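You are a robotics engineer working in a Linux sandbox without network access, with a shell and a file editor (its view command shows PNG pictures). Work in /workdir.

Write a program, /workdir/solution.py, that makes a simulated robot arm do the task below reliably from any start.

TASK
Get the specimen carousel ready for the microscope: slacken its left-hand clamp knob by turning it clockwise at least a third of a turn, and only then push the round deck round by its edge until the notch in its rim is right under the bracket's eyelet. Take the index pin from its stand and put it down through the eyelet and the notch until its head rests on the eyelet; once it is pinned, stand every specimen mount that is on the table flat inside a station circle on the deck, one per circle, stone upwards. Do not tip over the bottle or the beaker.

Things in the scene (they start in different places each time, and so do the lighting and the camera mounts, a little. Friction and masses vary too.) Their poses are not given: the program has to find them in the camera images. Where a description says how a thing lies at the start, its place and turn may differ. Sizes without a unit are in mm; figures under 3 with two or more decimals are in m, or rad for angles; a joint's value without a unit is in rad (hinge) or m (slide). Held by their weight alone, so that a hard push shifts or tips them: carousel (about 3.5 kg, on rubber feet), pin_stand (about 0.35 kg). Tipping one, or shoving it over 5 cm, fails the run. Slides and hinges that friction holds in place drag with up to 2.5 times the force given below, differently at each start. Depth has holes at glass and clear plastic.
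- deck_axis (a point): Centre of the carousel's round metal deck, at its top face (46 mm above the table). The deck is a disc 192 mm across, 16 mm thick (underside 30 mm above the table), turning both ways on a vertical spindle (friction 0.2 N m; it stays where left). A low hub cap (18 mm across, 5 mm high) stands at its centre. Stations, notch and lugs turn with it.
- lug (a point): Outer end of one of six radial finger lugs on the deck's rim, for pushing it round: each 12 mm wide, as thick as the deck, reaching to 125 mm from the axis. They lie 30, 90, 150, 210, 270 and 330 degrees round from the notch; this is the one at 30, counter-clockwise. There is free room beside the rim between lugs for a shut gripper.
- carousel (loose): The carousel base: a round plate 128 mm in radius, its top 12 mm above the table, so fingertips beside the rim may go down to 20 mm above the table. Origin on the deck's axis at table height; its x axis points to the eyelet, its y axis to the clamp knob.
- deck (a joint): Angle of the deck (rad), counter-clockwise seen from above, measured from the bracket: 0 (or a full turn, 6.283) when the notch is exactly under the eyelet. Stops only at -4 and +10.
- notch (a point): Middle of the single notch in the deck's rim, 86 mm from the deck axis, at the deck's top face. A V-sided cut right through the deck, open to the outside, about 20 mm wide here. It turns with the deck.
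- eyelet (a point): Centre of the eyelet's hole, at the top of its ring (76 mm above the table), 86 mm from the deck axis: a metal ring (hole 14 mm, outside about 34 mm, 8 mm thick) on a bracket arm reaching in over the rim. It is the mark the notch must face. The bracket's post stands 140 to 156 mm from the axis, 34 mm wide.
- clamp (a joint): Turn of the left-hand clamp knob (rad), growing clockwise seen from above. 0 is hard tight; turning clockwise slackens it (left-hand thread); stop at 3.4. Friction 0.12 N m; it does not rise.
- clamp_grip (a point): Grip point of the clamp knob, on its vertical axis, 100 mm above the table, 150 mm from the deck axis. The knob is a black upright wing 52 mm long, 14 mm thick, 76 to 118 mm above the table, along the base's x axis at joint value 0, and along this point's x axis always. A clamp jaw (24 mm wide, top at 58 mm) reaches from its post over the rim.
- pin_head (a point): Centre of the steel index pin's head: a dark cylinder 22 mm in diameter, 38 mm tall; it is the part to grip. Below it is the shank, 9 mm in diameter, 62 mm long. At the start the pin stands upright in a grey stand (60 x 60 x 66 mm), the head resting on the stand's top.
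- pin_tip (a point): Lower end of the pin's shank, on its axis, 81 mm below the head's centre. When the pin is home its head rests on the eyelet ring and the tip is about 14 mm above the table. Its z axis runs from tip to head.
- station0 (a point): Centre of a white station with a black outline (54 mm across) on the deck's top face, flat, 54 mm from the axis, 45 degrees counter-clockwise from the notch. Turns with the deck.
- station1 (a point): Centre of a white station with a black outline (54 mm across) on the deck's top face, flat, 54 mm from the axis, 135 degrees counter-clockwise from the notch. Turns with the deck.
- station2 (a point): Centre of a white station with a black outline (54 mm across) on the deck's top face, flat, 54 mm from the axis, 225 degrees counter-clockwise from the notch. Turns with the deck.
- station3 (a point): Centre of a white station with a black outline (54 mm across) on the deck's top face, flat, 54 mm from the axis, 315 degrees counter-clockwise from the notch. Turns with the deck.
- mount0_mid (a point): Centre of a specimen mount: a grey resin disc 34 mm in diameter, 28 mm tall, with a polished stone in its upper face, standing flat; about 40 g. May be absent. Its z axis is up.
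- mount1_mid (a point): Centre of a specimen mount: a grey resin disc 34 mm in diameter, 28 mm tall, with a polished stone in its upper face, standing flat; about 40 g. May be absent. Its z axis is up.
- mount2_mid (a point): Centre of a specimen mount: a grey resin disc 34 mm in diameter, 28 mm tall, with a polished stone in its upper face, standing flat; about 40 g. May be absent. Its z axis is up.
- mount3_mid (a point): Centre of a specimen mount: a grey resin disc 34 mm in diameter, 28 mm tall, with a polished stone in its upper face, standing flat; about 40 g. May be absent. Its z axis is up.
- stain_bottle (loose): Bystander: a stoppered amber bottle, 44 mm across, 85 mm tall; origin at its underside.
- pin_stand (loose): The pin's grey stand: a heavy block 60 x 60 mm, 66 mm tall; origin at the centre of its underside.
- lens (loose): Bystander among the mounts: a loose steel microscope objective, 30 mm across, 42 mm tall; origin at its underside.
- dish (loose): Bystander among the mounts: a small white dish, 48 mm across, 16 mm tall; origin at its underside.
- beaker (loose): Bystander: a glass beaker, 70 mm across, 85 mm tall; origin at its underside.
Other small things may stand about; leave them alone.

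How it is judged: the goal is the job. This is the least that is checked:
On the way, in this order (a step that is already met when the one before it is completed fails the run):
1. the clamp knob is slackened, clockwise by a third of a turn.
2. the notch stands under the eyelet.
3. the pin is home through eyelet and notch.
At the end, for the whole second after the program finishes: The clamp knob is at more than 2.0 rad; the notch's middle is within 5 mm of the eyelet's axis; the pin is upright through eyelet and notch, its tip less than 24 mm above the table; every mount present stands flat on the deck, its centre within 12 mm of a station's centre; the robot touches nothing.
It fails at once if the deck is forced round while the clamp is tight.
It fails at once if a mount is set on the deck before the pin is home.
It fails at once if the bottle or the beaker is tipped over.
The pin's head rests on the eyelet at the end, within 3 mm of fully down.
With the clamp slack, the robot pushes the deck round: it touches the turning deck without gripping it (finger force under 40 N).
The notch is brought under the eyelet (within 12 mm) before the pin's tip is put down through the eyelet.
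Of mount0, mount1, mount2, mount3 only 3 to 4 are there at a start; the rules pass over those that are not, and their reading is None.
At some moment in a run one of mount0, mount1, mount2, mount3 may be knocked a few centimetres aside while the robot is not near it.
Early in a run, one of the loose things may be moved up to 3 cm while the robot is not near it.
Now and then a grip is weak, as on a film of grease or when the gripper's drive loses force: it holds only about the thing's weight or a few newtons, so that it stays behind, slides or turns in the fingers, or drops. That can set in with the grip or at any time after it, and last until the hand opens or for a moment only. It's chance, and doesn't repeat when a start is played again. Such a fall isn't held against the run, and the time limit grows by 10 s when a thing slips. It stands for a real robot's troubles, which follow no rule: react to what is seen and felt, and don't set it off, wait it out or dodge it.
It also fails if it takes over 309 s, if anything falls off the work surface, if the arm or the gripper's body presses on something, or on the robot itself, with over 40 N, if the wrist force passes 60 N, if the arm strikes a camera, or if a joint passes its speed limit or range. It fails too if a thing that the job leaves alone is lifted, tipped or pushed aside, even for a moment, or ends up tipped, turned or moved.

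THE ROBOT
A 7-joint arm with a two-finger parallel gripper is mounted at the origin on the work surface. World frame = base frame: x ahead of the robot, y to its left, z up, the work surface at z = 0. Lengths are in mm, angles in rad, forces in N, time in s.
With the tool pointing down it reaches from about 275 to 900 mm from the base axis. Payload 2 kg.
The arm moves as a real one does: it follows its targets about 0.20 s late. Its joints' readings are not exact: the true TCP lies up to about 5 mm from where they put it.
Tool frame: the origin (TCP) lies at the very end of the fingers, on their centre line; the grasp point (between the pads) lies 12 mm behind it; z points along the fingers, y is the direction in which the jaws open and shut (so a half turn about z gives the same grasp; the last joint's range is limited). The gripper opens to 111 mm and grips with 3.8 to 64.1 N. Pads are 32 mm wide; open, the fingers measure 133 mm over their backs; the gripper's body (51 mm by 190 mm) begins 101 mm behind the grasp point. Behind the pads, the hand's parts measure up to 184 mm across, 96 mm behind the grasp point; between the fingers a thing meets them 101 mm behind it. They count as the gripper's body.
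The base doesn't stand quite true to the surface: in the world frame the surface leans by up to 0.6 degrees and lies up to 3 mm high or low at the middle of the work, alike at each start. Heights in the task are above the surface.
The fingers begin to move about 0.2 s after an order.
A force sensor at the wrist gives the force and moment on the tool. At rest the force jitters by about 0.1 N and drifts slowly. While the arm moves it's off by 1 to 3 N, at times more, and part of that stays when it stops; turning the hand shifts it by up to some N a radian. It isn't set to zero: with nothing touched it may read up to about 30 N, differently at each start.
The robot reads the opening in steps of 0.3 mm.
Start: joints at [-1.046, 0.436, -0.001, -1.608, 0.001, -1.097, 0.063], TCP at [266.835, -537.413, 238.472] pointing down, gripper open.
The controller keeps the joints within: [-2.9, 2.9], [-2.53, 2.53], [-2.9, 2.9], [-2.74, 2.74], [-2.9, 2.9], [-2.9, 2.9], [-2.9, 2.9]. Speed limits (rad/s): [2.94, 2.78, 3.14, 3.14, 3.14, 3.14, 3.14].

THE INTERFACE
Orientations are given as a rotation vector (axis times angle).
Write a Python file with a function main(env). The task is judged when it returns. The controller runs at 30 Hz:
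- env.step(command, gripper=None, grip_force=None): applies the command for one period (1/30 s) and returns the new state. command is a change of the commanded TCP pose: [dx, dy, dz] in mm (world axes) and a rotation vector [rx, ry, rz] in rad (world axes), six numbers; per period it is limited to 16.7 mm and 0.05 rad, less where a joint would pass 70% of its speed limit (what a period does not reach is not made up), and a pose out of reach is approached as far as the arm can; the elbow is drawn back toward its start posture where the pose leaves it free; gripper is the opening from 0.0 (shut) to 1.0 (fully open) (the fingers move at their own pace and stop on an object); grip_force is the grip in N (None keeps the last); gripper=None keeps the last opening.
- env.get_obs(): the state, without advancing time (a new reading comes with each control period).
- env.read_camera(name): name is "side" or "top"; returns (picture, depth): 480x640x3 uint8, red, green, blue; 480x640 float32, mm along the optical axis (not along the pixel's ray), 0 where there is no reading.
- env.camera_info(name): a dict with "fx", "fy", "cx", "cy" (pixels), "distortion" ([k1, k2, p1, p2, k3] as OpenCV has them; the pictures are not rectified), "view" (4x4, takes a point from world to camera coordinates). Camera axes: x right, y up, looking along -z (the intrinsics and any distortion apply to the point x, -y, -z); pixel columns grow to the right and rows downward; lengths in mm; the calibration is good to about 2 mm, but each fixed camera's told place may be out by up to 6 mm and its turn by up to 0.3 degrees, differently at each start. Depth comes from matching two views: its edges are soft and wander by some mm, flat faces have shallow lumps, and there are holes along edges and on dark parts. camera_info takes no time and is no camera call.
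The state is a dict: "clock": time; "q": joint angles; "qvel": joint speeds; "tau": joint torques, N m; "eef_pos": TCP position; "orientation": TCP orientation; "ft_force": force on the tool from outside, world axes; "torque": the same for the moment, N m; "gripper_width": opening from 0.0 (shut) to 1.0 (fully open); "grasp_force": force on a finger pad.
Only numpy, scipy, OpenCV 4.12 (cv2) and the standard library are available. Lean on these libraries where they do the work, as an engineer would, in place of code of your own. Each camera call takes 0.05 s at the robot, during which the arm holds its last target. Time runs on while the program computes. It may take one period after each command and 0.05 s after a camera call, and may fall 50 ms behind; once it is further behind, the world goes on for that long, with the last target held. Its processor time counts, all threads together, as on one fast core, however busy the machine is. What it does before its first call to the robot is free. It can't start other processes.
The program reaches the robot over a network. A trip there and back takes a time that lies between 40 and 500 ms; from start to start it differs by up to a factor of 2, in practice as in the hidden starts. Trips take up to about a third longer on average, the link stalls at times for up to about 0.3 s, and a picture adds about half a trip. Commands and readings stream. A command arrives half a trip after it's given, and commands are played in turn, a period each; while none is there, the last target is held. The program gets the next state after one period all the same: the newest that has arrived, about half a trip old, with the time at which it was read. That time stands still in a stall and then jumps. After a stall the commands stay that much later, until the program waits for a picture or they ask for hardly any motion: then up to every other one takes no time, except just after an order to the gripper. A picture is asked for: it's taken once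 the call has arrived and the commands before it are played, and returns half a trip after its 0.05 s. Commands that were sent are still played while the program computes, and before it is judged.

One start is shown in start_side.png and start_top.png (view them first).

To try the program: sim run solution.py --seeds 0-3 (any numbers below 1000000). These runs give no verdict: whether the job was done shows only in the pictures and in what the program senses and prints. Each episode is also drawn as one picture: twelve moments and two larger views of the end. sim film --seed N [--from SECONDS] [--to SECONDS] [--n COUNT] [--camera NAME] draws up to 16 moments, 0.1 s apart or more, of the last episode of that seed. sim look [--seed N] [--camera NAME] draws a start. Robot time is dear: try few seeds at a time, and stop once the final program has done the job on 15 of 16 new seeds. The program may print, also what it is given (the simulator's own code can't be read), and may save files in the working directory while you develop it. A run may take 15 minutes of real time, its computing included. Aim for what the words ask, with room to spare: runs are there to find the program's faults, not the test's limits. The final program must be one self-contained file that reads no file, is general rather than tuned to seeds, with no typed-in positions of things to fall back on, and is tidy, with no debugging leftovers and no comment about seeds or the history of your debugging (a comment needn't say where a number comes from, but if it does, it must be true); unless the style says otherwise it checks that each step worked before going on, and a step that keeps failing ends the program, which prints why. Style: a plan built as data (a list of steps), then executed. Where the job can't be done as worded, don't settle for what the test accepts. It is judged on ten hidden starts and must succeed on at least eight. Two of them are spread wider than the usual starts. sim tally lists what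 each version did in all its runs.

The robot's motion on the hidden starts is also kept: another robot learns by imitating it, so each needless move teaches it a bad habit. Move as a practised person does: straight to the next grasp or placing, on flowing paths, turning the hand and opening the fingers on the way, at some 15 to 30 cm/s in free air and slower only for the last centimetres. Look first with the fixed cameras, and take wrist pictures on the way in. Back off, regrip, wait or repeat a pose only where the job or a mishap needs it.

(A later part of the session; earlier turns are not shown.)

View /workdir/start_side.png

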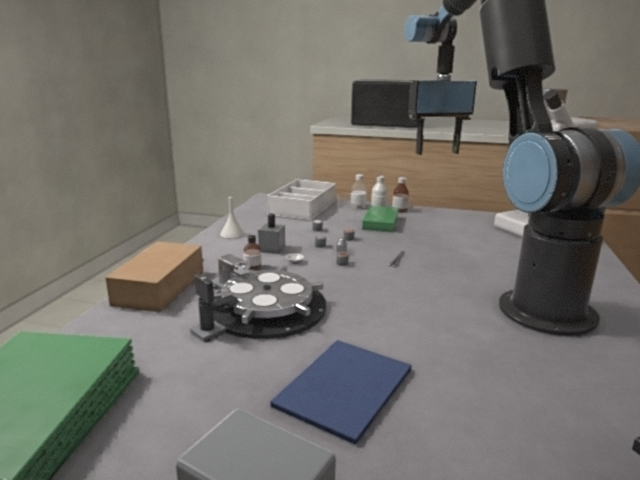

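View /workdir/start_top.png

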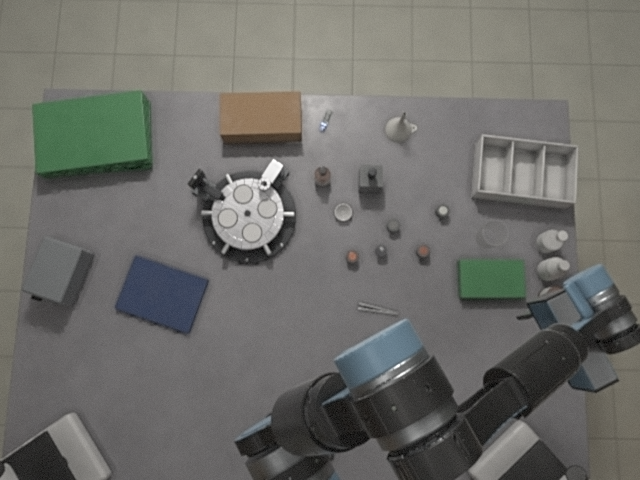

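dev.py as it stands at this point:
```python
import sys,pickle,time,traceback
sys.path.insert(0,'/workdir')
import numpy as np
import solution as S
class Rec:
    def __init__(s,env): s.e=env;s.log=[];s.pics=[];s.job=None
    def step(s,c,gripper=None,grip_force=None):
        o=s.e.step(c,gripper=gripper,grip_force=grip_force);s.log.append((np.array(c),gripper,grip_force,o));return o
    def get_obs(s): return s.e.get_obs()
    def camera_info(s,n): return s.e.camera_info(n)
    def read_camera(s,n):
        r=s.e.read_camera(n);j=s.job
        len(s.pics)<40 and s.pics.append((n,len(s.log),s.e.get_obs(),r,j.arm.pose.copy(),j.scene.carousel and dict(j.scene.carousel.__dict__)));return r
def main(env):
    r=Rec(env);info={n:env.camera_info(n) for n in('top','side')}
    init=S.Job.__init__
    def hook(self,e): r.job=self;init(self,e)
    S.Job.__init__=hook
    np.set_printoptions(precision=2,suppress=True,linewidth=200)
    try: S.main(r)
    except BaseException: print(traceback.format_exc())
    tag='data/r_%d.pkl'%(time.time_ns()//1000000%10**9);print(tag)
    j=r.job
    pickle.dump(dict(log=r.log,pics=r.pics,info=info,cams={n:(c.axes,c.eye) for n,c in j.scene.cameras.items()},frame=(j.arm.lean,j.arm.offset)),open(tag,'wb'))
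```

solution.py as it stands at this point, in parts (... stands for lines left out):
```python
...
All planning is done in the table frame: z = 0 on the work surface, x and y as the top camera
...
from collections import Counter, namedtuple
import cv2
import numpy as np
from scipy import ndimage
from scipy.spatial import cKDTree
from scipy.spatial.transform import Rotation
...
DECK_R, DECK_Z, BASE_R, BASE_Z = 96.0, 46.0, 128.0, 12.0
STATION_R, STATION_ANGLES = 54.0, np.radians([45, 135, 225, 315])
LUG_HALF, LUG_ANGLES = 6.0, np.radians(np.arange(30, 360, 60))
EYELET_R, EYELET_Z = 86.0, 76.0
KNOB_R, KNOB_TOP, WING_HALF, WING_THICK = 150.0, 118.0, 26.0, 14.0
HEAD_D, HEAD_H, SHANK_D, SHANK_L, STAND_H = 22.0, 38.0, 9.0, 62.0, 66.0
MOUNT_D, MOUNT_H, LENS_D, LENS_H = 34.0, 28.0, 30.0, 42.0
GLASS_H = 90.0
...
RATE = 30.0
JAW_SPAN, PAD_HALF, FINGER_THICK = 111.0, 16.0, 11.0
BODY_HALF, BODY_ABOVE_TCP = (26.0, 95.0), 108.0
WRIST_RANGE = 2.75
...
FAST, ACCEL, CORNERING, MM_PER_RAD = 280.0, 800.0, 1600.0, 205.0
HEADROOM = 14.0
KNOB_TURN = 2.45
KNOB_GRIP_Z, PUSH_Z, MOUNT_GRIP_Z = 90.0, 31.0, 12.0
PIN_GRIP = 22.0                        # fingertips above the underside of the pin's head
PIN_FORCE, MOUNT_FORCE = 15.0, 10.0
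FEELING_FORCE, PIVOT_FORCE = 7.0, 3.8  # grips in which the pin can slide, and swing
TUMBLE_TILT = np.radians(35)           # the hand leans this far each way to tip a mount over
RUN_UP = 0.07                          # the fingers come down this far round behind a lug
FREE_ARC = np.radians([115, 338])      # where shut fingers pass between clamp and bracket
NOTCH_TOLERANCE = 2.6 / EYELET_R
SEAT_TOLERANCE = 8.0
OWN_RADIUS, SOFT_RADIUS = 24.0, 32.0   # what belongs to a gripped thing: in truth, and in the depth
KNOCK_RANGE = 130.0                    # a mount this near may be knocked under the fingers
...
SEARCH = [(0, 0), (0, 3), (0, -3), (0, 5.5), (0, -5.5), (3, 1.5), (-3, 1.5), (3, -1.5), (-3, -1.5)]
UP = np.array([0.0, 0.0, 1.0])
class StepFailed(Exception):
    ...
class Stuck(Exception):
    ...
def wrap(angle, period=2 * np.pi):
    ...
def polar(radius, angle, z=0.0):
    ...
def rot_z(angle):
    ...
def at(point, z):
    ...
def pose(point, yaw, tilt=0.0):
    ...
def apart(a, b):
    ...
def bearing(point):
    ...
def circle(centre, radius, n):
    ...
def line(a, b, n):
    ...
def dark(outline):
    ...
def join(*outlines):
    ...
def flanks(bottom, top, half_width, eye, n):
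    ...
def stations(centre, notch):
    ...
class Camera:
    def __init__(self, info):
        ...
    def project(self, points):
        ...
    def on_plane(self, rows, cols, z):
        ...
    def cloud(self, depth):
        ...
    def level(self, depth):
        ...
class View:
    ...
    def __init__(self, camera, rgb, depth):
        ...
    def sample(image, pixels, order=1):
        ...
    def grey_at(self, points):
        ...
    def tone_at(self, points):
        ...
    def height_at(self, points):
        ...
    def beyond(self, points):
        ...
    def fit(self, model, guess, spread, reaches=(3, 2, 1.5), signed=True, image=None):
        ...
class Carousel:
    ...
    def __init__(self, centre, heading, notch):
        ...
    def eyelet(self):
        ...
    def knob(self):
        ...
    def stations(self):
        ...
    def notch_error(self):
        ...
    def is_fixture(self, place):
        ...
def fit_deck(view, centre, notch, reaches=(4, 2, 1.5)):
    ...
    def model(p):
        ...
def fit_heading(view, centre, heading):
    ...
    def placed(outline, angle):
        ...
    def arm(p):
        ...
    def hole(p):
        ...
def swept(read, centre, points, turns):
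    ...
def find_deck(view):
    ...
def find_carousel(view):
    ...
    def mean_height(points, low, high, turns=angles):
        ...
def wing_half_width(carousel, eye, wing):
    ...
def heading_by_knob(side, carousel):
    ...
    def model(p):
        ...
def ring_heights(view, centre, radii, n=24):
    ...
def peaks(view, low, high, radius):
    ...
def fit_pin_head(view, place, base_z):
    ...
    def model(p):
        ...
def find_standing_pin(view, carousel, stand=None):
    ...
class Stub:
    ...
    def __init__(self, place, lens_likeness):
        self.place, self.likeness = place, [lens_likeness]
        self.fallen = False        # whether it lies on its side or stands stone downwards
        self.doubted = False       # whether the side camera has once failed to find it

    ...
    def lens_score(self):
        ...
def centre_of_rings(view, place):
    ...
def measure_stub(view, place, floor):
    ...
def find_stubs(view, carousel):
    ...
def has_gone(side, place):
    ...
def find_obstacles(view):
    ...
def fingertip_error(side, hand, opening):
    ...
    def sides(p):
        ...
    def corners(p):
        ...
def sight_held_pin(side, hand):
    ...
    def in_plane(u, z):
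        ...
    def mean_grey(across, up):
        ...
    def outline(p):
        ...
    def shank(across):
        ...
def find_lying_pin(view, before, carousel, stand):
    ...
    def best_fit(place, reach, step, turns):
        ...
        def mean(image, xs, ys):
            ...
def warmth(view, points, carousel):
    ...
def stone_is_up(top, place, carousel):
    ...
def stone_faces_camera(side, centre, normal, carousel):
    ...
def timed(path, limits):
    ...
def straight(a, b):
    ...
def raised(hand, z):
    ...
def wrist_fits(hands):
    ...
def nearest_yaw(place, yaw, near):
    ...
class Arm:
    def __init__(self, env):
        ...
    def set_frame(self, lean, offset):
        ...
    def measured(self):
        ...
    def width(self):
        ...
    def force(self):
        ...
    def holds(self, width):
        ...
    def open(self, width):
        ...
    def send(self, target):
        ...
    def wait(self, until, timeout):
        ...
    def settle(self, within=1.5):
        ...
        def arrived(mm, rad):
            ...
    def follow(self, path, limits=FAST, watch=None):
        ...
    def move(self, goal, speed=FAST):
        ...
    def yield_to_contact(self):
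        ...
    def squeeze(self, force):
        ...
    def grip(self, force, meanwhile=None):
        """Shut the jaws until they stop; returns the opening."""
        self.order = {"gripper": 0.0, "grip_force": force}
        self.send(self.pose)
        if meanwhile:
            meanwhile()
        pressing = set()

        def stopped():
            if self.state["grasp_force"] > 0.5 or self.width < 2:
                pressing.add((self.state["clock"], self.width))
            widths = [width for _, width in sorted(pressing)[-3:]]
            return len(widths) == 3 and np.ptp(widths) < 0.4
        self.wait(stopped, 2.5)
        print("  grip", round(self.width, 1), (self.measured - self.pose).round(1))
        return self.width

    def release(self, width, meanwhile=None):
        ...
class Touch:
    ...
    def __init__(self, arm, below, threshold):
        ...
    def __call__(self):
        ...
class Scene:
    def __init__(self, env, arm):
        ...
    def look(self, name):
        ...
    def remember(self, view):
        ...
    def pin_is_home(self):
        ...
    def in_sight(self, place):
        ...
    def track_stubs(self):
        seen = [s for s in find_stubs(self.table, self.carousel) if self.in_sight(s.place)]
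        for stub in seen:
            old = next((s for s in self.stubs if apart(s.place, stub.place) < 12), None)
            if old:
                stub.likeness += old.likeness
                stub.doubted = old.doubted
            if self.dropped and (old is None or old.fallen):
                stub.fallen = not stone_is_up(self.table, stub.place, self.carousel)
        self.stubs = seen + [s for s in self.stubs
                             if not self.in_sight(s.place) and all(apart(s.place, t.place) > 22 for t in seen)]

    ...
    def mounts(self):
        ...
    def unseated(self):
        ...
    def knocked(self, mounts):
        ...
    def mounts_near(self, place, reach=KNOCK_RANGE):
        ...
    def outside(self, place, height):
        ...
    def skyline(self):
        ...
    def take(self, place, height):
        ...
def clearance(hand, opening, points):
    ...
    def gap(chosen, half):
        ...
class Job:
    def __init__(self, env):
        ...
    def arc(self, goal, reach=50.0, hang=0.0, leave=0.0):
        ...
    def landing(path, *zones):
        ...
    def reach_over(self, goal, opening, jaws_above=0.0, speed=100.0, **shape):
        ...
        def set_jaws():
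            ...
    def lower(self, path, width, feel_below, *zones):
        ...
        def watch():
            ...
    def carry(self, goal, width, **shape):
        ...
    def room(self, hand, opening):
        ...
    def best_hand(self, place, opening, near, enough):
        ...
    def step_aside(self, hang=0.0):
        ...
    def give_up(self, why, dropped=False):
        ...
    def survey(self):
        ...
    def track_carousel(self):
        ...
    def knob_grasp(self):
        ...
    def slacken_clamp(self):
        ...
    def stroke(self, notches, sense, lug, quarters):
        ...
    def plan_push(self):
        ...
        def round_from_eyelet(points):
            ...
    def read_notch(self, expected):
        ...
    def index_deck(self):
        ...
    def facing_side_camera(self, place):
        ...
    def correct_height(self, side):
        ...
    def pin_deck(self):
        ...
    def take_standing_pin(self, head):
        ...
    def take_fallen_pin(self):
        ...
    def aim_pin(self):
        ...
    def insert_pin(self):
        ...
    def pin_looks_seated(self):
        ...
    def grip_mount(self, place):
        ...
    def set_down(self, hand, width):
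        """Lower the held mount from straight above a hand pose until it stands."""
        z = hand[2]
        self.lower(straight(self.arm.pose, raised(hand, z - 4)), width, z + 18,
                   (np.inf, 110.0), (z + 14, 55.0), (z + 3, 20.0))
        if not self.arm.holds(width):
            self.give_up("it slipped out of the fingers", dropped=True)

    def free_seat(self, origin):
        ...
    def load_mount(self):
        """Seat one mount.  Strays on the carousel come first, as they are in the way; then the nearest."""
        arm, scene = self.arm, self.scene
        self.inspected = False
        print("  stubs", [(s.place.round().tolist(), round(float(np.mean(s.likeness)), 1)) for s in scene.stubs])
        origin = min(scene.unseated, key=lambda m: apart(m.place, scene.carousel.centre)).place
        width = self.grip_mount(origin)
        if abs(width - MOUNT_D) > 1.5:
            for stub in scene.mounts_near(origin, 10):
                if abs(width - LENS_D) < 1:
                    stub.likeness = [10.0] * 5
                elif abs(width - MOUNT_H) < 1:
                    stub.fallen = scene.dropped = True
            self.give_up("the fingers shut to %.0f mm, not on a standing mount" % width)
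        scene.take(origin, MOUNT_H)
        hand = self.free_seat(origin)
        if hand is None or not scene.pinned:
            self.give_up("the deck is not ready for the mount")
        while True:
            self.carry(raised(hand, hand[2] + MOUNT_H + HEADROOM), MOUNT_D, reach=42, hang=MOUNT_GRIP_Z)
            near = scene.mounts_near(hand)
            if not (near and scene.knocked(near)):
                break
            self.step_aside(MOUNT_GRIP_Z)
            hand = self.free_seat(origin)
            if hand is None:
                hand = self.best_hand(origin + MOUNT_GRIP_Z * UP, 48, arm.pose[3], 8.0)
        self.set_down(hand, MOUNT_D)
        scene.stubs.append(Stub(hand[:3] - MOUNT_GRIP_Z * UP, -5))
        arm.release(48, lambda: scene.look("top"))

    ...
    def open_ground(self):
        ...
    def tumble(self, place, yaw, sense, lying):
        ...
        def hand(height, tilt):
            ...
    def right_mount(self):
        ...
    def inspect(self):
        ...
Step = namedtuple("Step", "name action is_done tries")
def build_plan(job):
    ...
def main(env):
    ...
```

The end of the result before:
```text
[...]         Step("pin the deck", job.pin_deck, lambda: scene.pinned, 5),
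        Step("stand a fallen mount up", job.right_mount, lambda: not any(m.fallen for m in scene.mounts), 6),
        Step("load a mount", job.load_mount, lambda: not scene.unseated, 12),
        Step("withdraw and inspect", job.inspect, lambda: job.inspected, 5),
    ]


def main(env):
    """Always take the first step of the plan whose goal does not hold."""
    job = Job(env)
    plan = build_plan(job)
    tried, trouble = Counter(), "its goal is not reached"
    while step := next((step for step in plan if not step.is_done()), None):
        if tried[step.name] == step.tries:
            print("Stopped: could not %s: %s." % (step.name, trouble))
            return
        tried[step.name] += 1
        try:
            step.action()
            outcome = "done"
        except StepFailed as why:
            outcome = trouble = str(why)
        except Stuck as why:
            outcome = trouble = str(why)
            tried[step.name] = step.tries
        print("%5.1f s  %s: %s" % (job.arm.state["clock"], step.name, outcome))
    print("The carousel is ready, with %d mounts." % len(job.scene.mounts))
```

```bash
cd /workdir; python3 - <<'E'
s=open('solution.py').read()
def rep(a,b):
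    global s
    assert a in s,a
    s=s.replace(a,b)
rep('''        self.fallen = False ''','''        self.suspect = False       # whether it has been let fall and its stone not seen since
        self.fallen = False ''')
rep('''            if self.dropped and (old is None or old.fallen):
                stub.fallen = not stone_is_up(self.table, stub.place, self.carousel)
''','''            if old.suspect if old else self.dropped:
                stub.suspect = stub.fallen = not stone_is_up(self.table, stub.place, self.carousel)
''')
rep("stub.fallen = scene.dropped = True","stub.suspect = True")
rep('''        self.lower(straight(self.arm.pose, raised(hand, z - 4)), width, z + 18,
                   (np.inf, 110.0), (z + 14, 55.0), (z + 3, 20.0))
        if not self.arm.holds(width):
            self.give_up("it slipped out of the fingers", dropped=True)
''','''        felt = self.lower(straight(self.arm.pose, raised(hand, z - 4)), width, z + 18,
                          (np.inf, 110.0), (z + 14, 55.0), (z + 3, 20.0))
        if not self.arm.holds(width):
            self.give_up("it slipped out of the fingers", dropped=True)
        return felt
''')
rep("until it stands.\"\"\"","until it stands; returns whether that was felt.\"\"\"")
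rep('''        self.set_down(hand, MOUNT_D)
        scene.stubs.append(Stub(hand[:3] - MOUNT_GRIP_Z * UP, -5))
''','''        placed = Stub(hand[:3] - MOUNT_GRIP_Z * UP, -5)
        placed.suspect = not self.set_down(hand, MOUNT_D)
        scene.stubs.append(placed)
''')
rep('''        print("  grip", round(self.width, 1), (self.measured - self.pose).round(1))
''','')
rep('''        print("  stubs", [(s.place.round().tolist(), round(float(np.mean(s.likeness)), 1)) for s in scene.stubs])
''','''        print("  stubs", [(*s.place.round().astype(int).tolist(), round(float(np.mean(s.likeness)), 1)) for s in scene.stubs])
''')
open('solution.py','w').write(s)
E
rm data/r_2157*; sim run dev.py --seeds 10-17 | grep -v "^ *[~^]\|load a mount: done\|survey"
```

```text
seed 10: ran (50.68 s, 0.53 s of it while the program computed)
  peaks (forces smoothed over 0.04 s; joint_speed as a share of its limit): {'wrist_N': 24.9, 'joint_speed': 0.39}
  printed:
      calib [ 1.43 -1.59] 0.06 2.420431851363901
      9.4 s  slacken the clamp: done
      push 176.86821639279017 (1, np.float64(5.759586531581287), np.int64(-6))
      notch top -0.53 0.4732142857142857 [-0.1  -0.15  0.  ]
     15.3 s  push the notch under the eyelet: done
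      finger 0.6 half 15.0 higher -4.6 q 1.00 1.00
      head u -1.6 z -14.3 score 0.70 tilt 0.0 best 0.5 ev 0.141 0.141
      lower True 5.9 7.0
      pin stop (0, 0) [ 0.  -0.1 -0.1  0.   0. ]
     24.0 s  pin the deck: done
      stubs [(541, -335, 0, -2.7), (521, -142, 0, -6.8), (465, 13, 0, 3.0), (422, -247, 0, -7.1)]
      lower True 3.3 10.0
      stubs [(541, -335, 0, -2.9), (465, 13, 0, 3.2), (422, -247, 0, -7.1), (499, 229, 46, -5.0)]
      lower True 3.9 10.0
      stubs [(541, -335, 0, -2.9), (465, 13, 0, 3.4), (500, 228, 46, -5.1), (575, 217, 46, -5.0)]
      lower True 2.2 10.0
      seats [np.float64(0.2), np.float64(0.2), np.float64(3.8)]
     49.2 s  withdraw and inspect: done
    The carousel is ready, with 3 mounts.
    data/r_218594583.pkl
seed 11: ran (54.67 s, 0.64 s of it while the program computed)
  peaks (forces smoothed over 0.04 s; joint_speed as a share of its limit): {'wrist_N': 28.71, 'joint_speed': 0.41}
  printed:
      calib [3.23 2.1 ] 0.05 2.4227657788301147
      8.8 s  slacken the clamp: done
      push -93.13793390206754 (-1, np.float64(3.6651914291880923), np.int64(-3))
      notch top 0.84 0.75 [ 0.11 -0.02  0.  ]
     13.3 s  push the notch under the eyelet: done
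      finger 2.9 half 14.5 higher -3.1 q 1.00 0.50
      head u -1.5 z -15.5 score 0.99 tilt 0.0 best 0.5 ev 0.220 0.220
      lower True 6.8 7.0
      pin stop (0, 0) [ 0.2 -0.4  0.8  0.   0. ]
     22.2 s  pin the deck: done
      stubs [(560, -205, 0, -2.8), (482, -403, 0, 3.0), (414, -211, 0, -2.1), (404, -404, 0, -6.7), (349, -312, 0, -6.5)]
      lower True 4.8 10.0
      stubs [(560, -205, 0, -3.2), (482, -403, 0, 3.2), (404, -403, 0, -6.7), (349, -312, 0, -6.4), (474, 81, 46, -5.0)]
      lower True 3.7 10.0
      stubs [(481, -403, 0, 3.3), (404, -404, 0, -6.7), (349, -312, 0, -6.3), (474, 81, 46, -5.0), (416, 31, 46, -5.0)]
      lower True 5.1 10.0
      stubs [(481, -404, 0, 3.3), (404, -404, 0, -6.6), (416, 30, 46, -4.0), (473, 78, 46, -3.5), (524, 24, 46, -5.0)]
      lower True 4.0 10.0
      seats [np.float64(0.5), np.float64(2.8), np.float64(1.4), np.float64(1.2)]
     53.2 s  withdraw and inspect: done
    The carousel is ready, with 4 mounts.
    data/r_218618961.pkl
seed 12: ran (2.97 s, 0.19 s of it while the program computed)
  peaks (forces smoothed over 0.04 s; joint_speed as a share of its limit): {'wrist_N': 0.02, 'joint_speed': 0.0}
  printed:
    data/r_218509366.pkl
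seed 13: ran (67.47 s, 0.89 s of it while the program computed)
  peaks (forces smoothed over 0.04 s; joint_speed as a share of its limit): {'wrist_N': 28.56, 'joint_speed': 0.42}
  printed:
      calib [-0.59 -0.56] 0.04 2.422199661967155
      8.7 s  slacken the clamp: done
      push -76.33903238539908 (-1, np.float64(3.6651914291880923), np.int64(-3))
      notch top 0.54 0.6428571428571429 [ 0.11 -0.19  0.  ]
     13.0 s  push the notch under the eyelet: done
     21.0 s  pin the deck: it slipped out of the fingers
      finger 1.2 half 13.8 higher -3.6 q 1.00 1.00
      head u -0.8 z -15.7 score 1.11 tilt 0.0 best 0.0 ev 0.103 0.103
      lower True 3.7 7.0
      pin stop (0, 0) [ 0.4 -0.  -2.3  0.   0. ]
     30.0 s  pin the deck: done
      stubs [(539, -370, 0, 3.0), (517, -275, 0, -2.8), (476, -211, 0, -5.5), (418, -157, 0, -3.5), (319, -309, 0, -6.8)]
      lower True 5.0 10.0
      stubs [(539, -368, 0, 3.1), (517, -275, 0, -2.8), (476, -211, 0, -5.5), (318, -309, 0, -6.8), (485, 118, 46, -5.0)]
      lower True 4.5 10.0
      stubs [(539, -369, 0, 3.1), (517, -276, 0, -2.8), (318, -309, 0, -6.7), (485, 118, 46, -5.0), (548, 74, 46, -5.0)]
      lower True 3.4 10.0
      stubs [(539, -368, 0, 3.2), (318, -309, 0, -6.5), (556, 98, 46, -6.6), (484, 120, 46, -3.6), (441, 56, 46, -5.0)]
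      lower True 4.3 10.0
      stubs [(538, -369, 0, 3.2), (318, -309, 0, -6.5), (439, 55, 46, -2.8), (484, 120, 46, -3.6), (548, 74, 46, -5.0)]
      lower True 4.9 10.0
      seats [np.float64(1.0), np.float64(0.4), np.float64(1.9), np.float64(2.2)]
     66.0 s  withdraw and inspect: done
    The carousel is ready, with 4 mounts.
    data/r_218645192.pkl
seed 14: ran (61.88 s, 0.68 s of it while the program computed)
  peaks (forces smoothed over 0.04 s; joint_speed as a share of its limit): {'wrist_N': 27.16, 'joint_speed': 0.51}
  printed:
      calib [2.97 1.12] 0.09 2.4245015947721886
      8.8 s  slacken the clamp: done
      push 145.64170789110253 (1, np.float64(5.759586531581287), np.int64(-7))
      notch top 1.52 0.0625 [0.22 0.11 0.  ]
      notch side 1.37 0.7946428571428571 [0.03 0.27 0.  ]
     14.7 s  push the notch under the eyelet: done
      finger 1.8 half 14.0 higher -3.2 q 1.00 1.00
      head u -2.9 z -18.2 score 1.60 tilt 0.0 best -1.5 ev 0.220 0.220
      lower True 5.1 7.0
      pin stop (0, 0) [ 0.3 -0.3 -0.9  0.   0. ]
     22.8 s  pin the deck: done
      stubs [(609, -144, 0, -2.6), (560, -23, 0, -5.8), (451, -194, 0, 3.3), (395, -219, 0, -6.9)]
      lower True 4.9 10.0
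      stubs [(609, -144, 0, -2.7), (452, -194, 0, 3.4), (395, -219, 0, -6.7), (475, 206, 46, -5.0)]
     37.1 s  load a mount: it slipped out of the fingers
      stubs [(609, -144, 0, -2.5), (452, -194, 0, 3.3), (395, -219, 0, -6.5), (474, 204, 46, -5.0)]
      lower True 4.2 10.0
      stubs [(452, -194, 0, 3.4), (395, -219, 0, -6.5), (474, 204, 46, -5.0), (414, 160, 46, -5.0)]
      lower True 5.1 10.0
      stubs [(452, -194, 0, 3.5), (414, 157, 46, -4.1), (445, 232, 46, -5.2), (521, 146, 46, -5.0)]
      lower True 4.1 10.0
      seats [np.float64(2.6), np.float64(3.1), np.float64(0.0)]
     60.3 s  withdraw and inspect: done
    The carousel is ready, with 3 mounts.
    data/r_218636035.pkl
seed 15: ran (2.85 s, 0.21 s of it while the program computed)
  peaks (forces smoothed over 0.04 s; joint_speed as a share of its limit): {'wrist_N': 0.02, 'joint_speed': 0.0}
  printed:
    data/r_218606949.pkl
seed 16: ran (60.58 s, 0.53 s of it while the program computed)
  peaks (forces smoothed over 0.04 s; joint_speed as a share of its limit): {'wrist_N': 28.23, 'joint_speed': 0.42}
  printed:
      calib [2.81 5.18] 0.07 2.425084159240333
      9.6 s  slacken the clamp: done
      push 150.44737089545427 (1, np.float64(5.759586531581287), np.int64(-6))
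      notch top -0.31 0.36607142857142855 [-0.01 -0.27  0.  ]
      notch side 0.35 0.8214285714285714 [ 0.36 -0.32  0.  ]
     15.6 s  push the notch under the eyelet: done
      finger 1.3 half 14.0 higher -1.4 q 1.00 1.00
      head u 0.2 z -19.8 score 1.60 tilt 0.0 best -1.5 ev 0.220 0.220
      lower True 5.6 7.0
      pin stop (0, 0) [ 0.5 -0.5 -0.4  0.   0. ]
     24.1 s  pin the deck: done
      stubs [(565, -179, 0, -6.6), (544, -370, 0, -3.5), (524, -119, 0, -5.7), (487, -282, 0, -2.1), (428, -205, 0, 2.5)]
      lower True 5.9 10.0
      stubs [(565, -178, 0, -6.6), (544, -370, 0, -3.4), (487, -282, 0, -2.3), (428, -205, 0, 2.7), (611, 251, 46, -5.0)]
      lower True 5.4 10.0
      stubs [(544, -371, 0, -3.4), (486, -282, 0, -2.3), (428, -205, 0, 2.6), (610, 250, 46, -5.8), (535, 255, 46, -5.0)]
      lower True 5.6 10.0
      stubs [(544, -370, 0, -3.4), (428, -205, 0, 2.7), (610, 250, 46, -5.9), (535, 256, 46, -5.4), (607, 175, 46, -5.0)]
      lower True 4.7 10.0
      seats [np.float64(1.5), np.float64(1.1), np.float64(0.3), np.float64(0.5)]
     59.1 s  withdraw and inspect: done
    The carousel is ready, with 4 mounts.
    data/r_218730179.pkl
seed 17: ran (58.45 s, 1.43 s of it while the program computed)
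  peaks (forces smoothed over 0.04 s; joint_speed as a share of its limit): {'wrist_N': 27.6, 'joint_speed': 0.36}
  printed:
      calib [ 5.5  -2.63] 0.06 2.4232525847186936
      9.2 s  slacken the clamp: done
      push -110.19862320743078 (-1, np.float64(3.6651914291880923), np.int64(-3))
      notch top 0.4 0.38392857142857145 [-0.18 -0.22  0.  ]
      notch side 0.17 0.8571428571428571 [ 0.02 -0.07  0.  ]
     14.3 s  push the notch under the eyelet: done
     21.9 s  pin the deck: it slipped out of the fingers
      finger 0.7 half 14.5 higher -2.7 q 1.00 1.00
      head u 2.6 z -17.4 score 1.51 tilt 0.0 best -2.0 ev 0.194 0.194
      lower True 6.1 7.0
      pin stop (0, 0) [ 0.5 -0.5  0.1  0.   0. ]
     31.4 s  pin the deck: done
      stubs [(587, -302, 0, -3.2), (518, -260, 0, -3.1), (498, -130, 0, 1.1), (473, -38, 0, -4.9), (403, -95, 0, -6.1), (276, 289, 0, -4.9)]
      lower True 5.9 10.0
      stubs [(587, -302, 0, -3.1), (497, -130, 0, 1.2), (462, -253, 0, -2.6), (403, -95, 0, -6.1), (276, 289, 0, -4.9), (585, 189, 46, -5.0)]
      lower True 5.7 10.0
      stubs [(587, -303, 0, -3.1), (499, -131, 0, 1.3), (461, -252, 0, -2.7), (584, 189, 46, -5.2), (276, 289, 0, -4.9), (509, 197, 46, -5.0)]
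     45.7 s  load a mount: there is no room for the fingers beside the mount
      stubs [(587, -302, 0, -3.1), (498, -130, 0, 1.2), (461, -253, 0, -2.5), (584, 189, 46, -5.2), (508, 197, 46, -5.4), (276, 289, 0, -4.9)]
     46.4 s  load a mount: there is no room for the fingers beside the mount
      stubs [(587, -303, 0, -3.0), (498, -129, 0, 1.2), (461, -253, 0, -2.5), (584, 188, 46, -5.3), (508, 197, 46, -5.4), (276, 289, 0, -4.9)]
     47.1 s  load a mount: there is no room for the fingers beside the mount
      stubs [(587, -303, 0, -3.0), (498, -130, 0, 1.2), (461, -253, 0, -2.5), (584, 189, 46, -5.4), (508, 197, 46, -5.4), (276, 289, 0, -4.9)]
     48.1 s  load a mount: there is no room for the fingers beside the mount
      stubs [(587, -302, 0, -3.0), (499, -131, 0, 1.2), (461, -253, 0, -2.6), (584, 189, 46, -5.3), (508, 197, 46, -5.4), (276, 289, 0, -4.9)]
     48.8 s  load a mount: there is no room for the fingers beside the mount
      stubs [(587, -303, 0, -3.0), (499, -130, 0, 1.2), (461, -253, 0, -2.7), (584, 189, 46, -5.4), (508, 197, 46, -5.4), (276, 289, 0, -4.9)]
     49.4 s  load a mount: there is no room for the fingers beside the mount
     49.7 s  pin the deck: done
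      stubs [(587, -303, 0, -3.1), (498, -131, 0, 1.1), (461, -253, 0, -2.6), (584, 189, 46, -5.4), (508, 197, 46, -5.5), (276, 289, 0, -4.9)]
     51.5 s  load a mount: there is no room for the fingers beside the mount
      stubs [(587, -302, 0, -3.1), (498, -131, 0, 1.2), (461, -253, 0, -2.6), (584, 189, 46, -5.4), (508, 197, 46, -5.6), (276, 289, 0, -4.9)]
     53.3 s  load a mount: there is no room for the fingers beside the mount
      stubs [(587, -302, 0, -3.1), (498, -130, 0, 1.1), (461, -253, 0, -2.6), (584, 189, 46, -5.4), (508, 197, 46, -5.7), (276, 289, 0, -4.9)]
     55.2 s  load a mount: there is no room for the fingers beside the mount
      stubs [(587, -302, 0, -3.1), (499, -131, 0, 1.2), (461, -252, 0, -2.6), (584, 189, 46, -5.4), (508, 197, 46, -5.7), (276, 289, 0, -4.9)]
     57.0 s  load a mount: there is no room for the fingers beside the mount
    Stopped: could not load a mount: there is no room for the fingers beside the mount.
    data/r_218750153.pkl
seed 10 drawn, picture: /workdir/pics/film_35_10.png
seed 11 drawn, picture: /workdir/pics/film_35_11.png
seed 13 drawn, picture: /workdir/pics/film_35_13.png
seed 14 drawn, picture: /workdir/pics/film_35_14.png
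seed 16 drawn, picture: /workdir/pics/film_35_16.png
seed 17 drawn, picture: /workdir/pics/film_35_17.png
8 run
```

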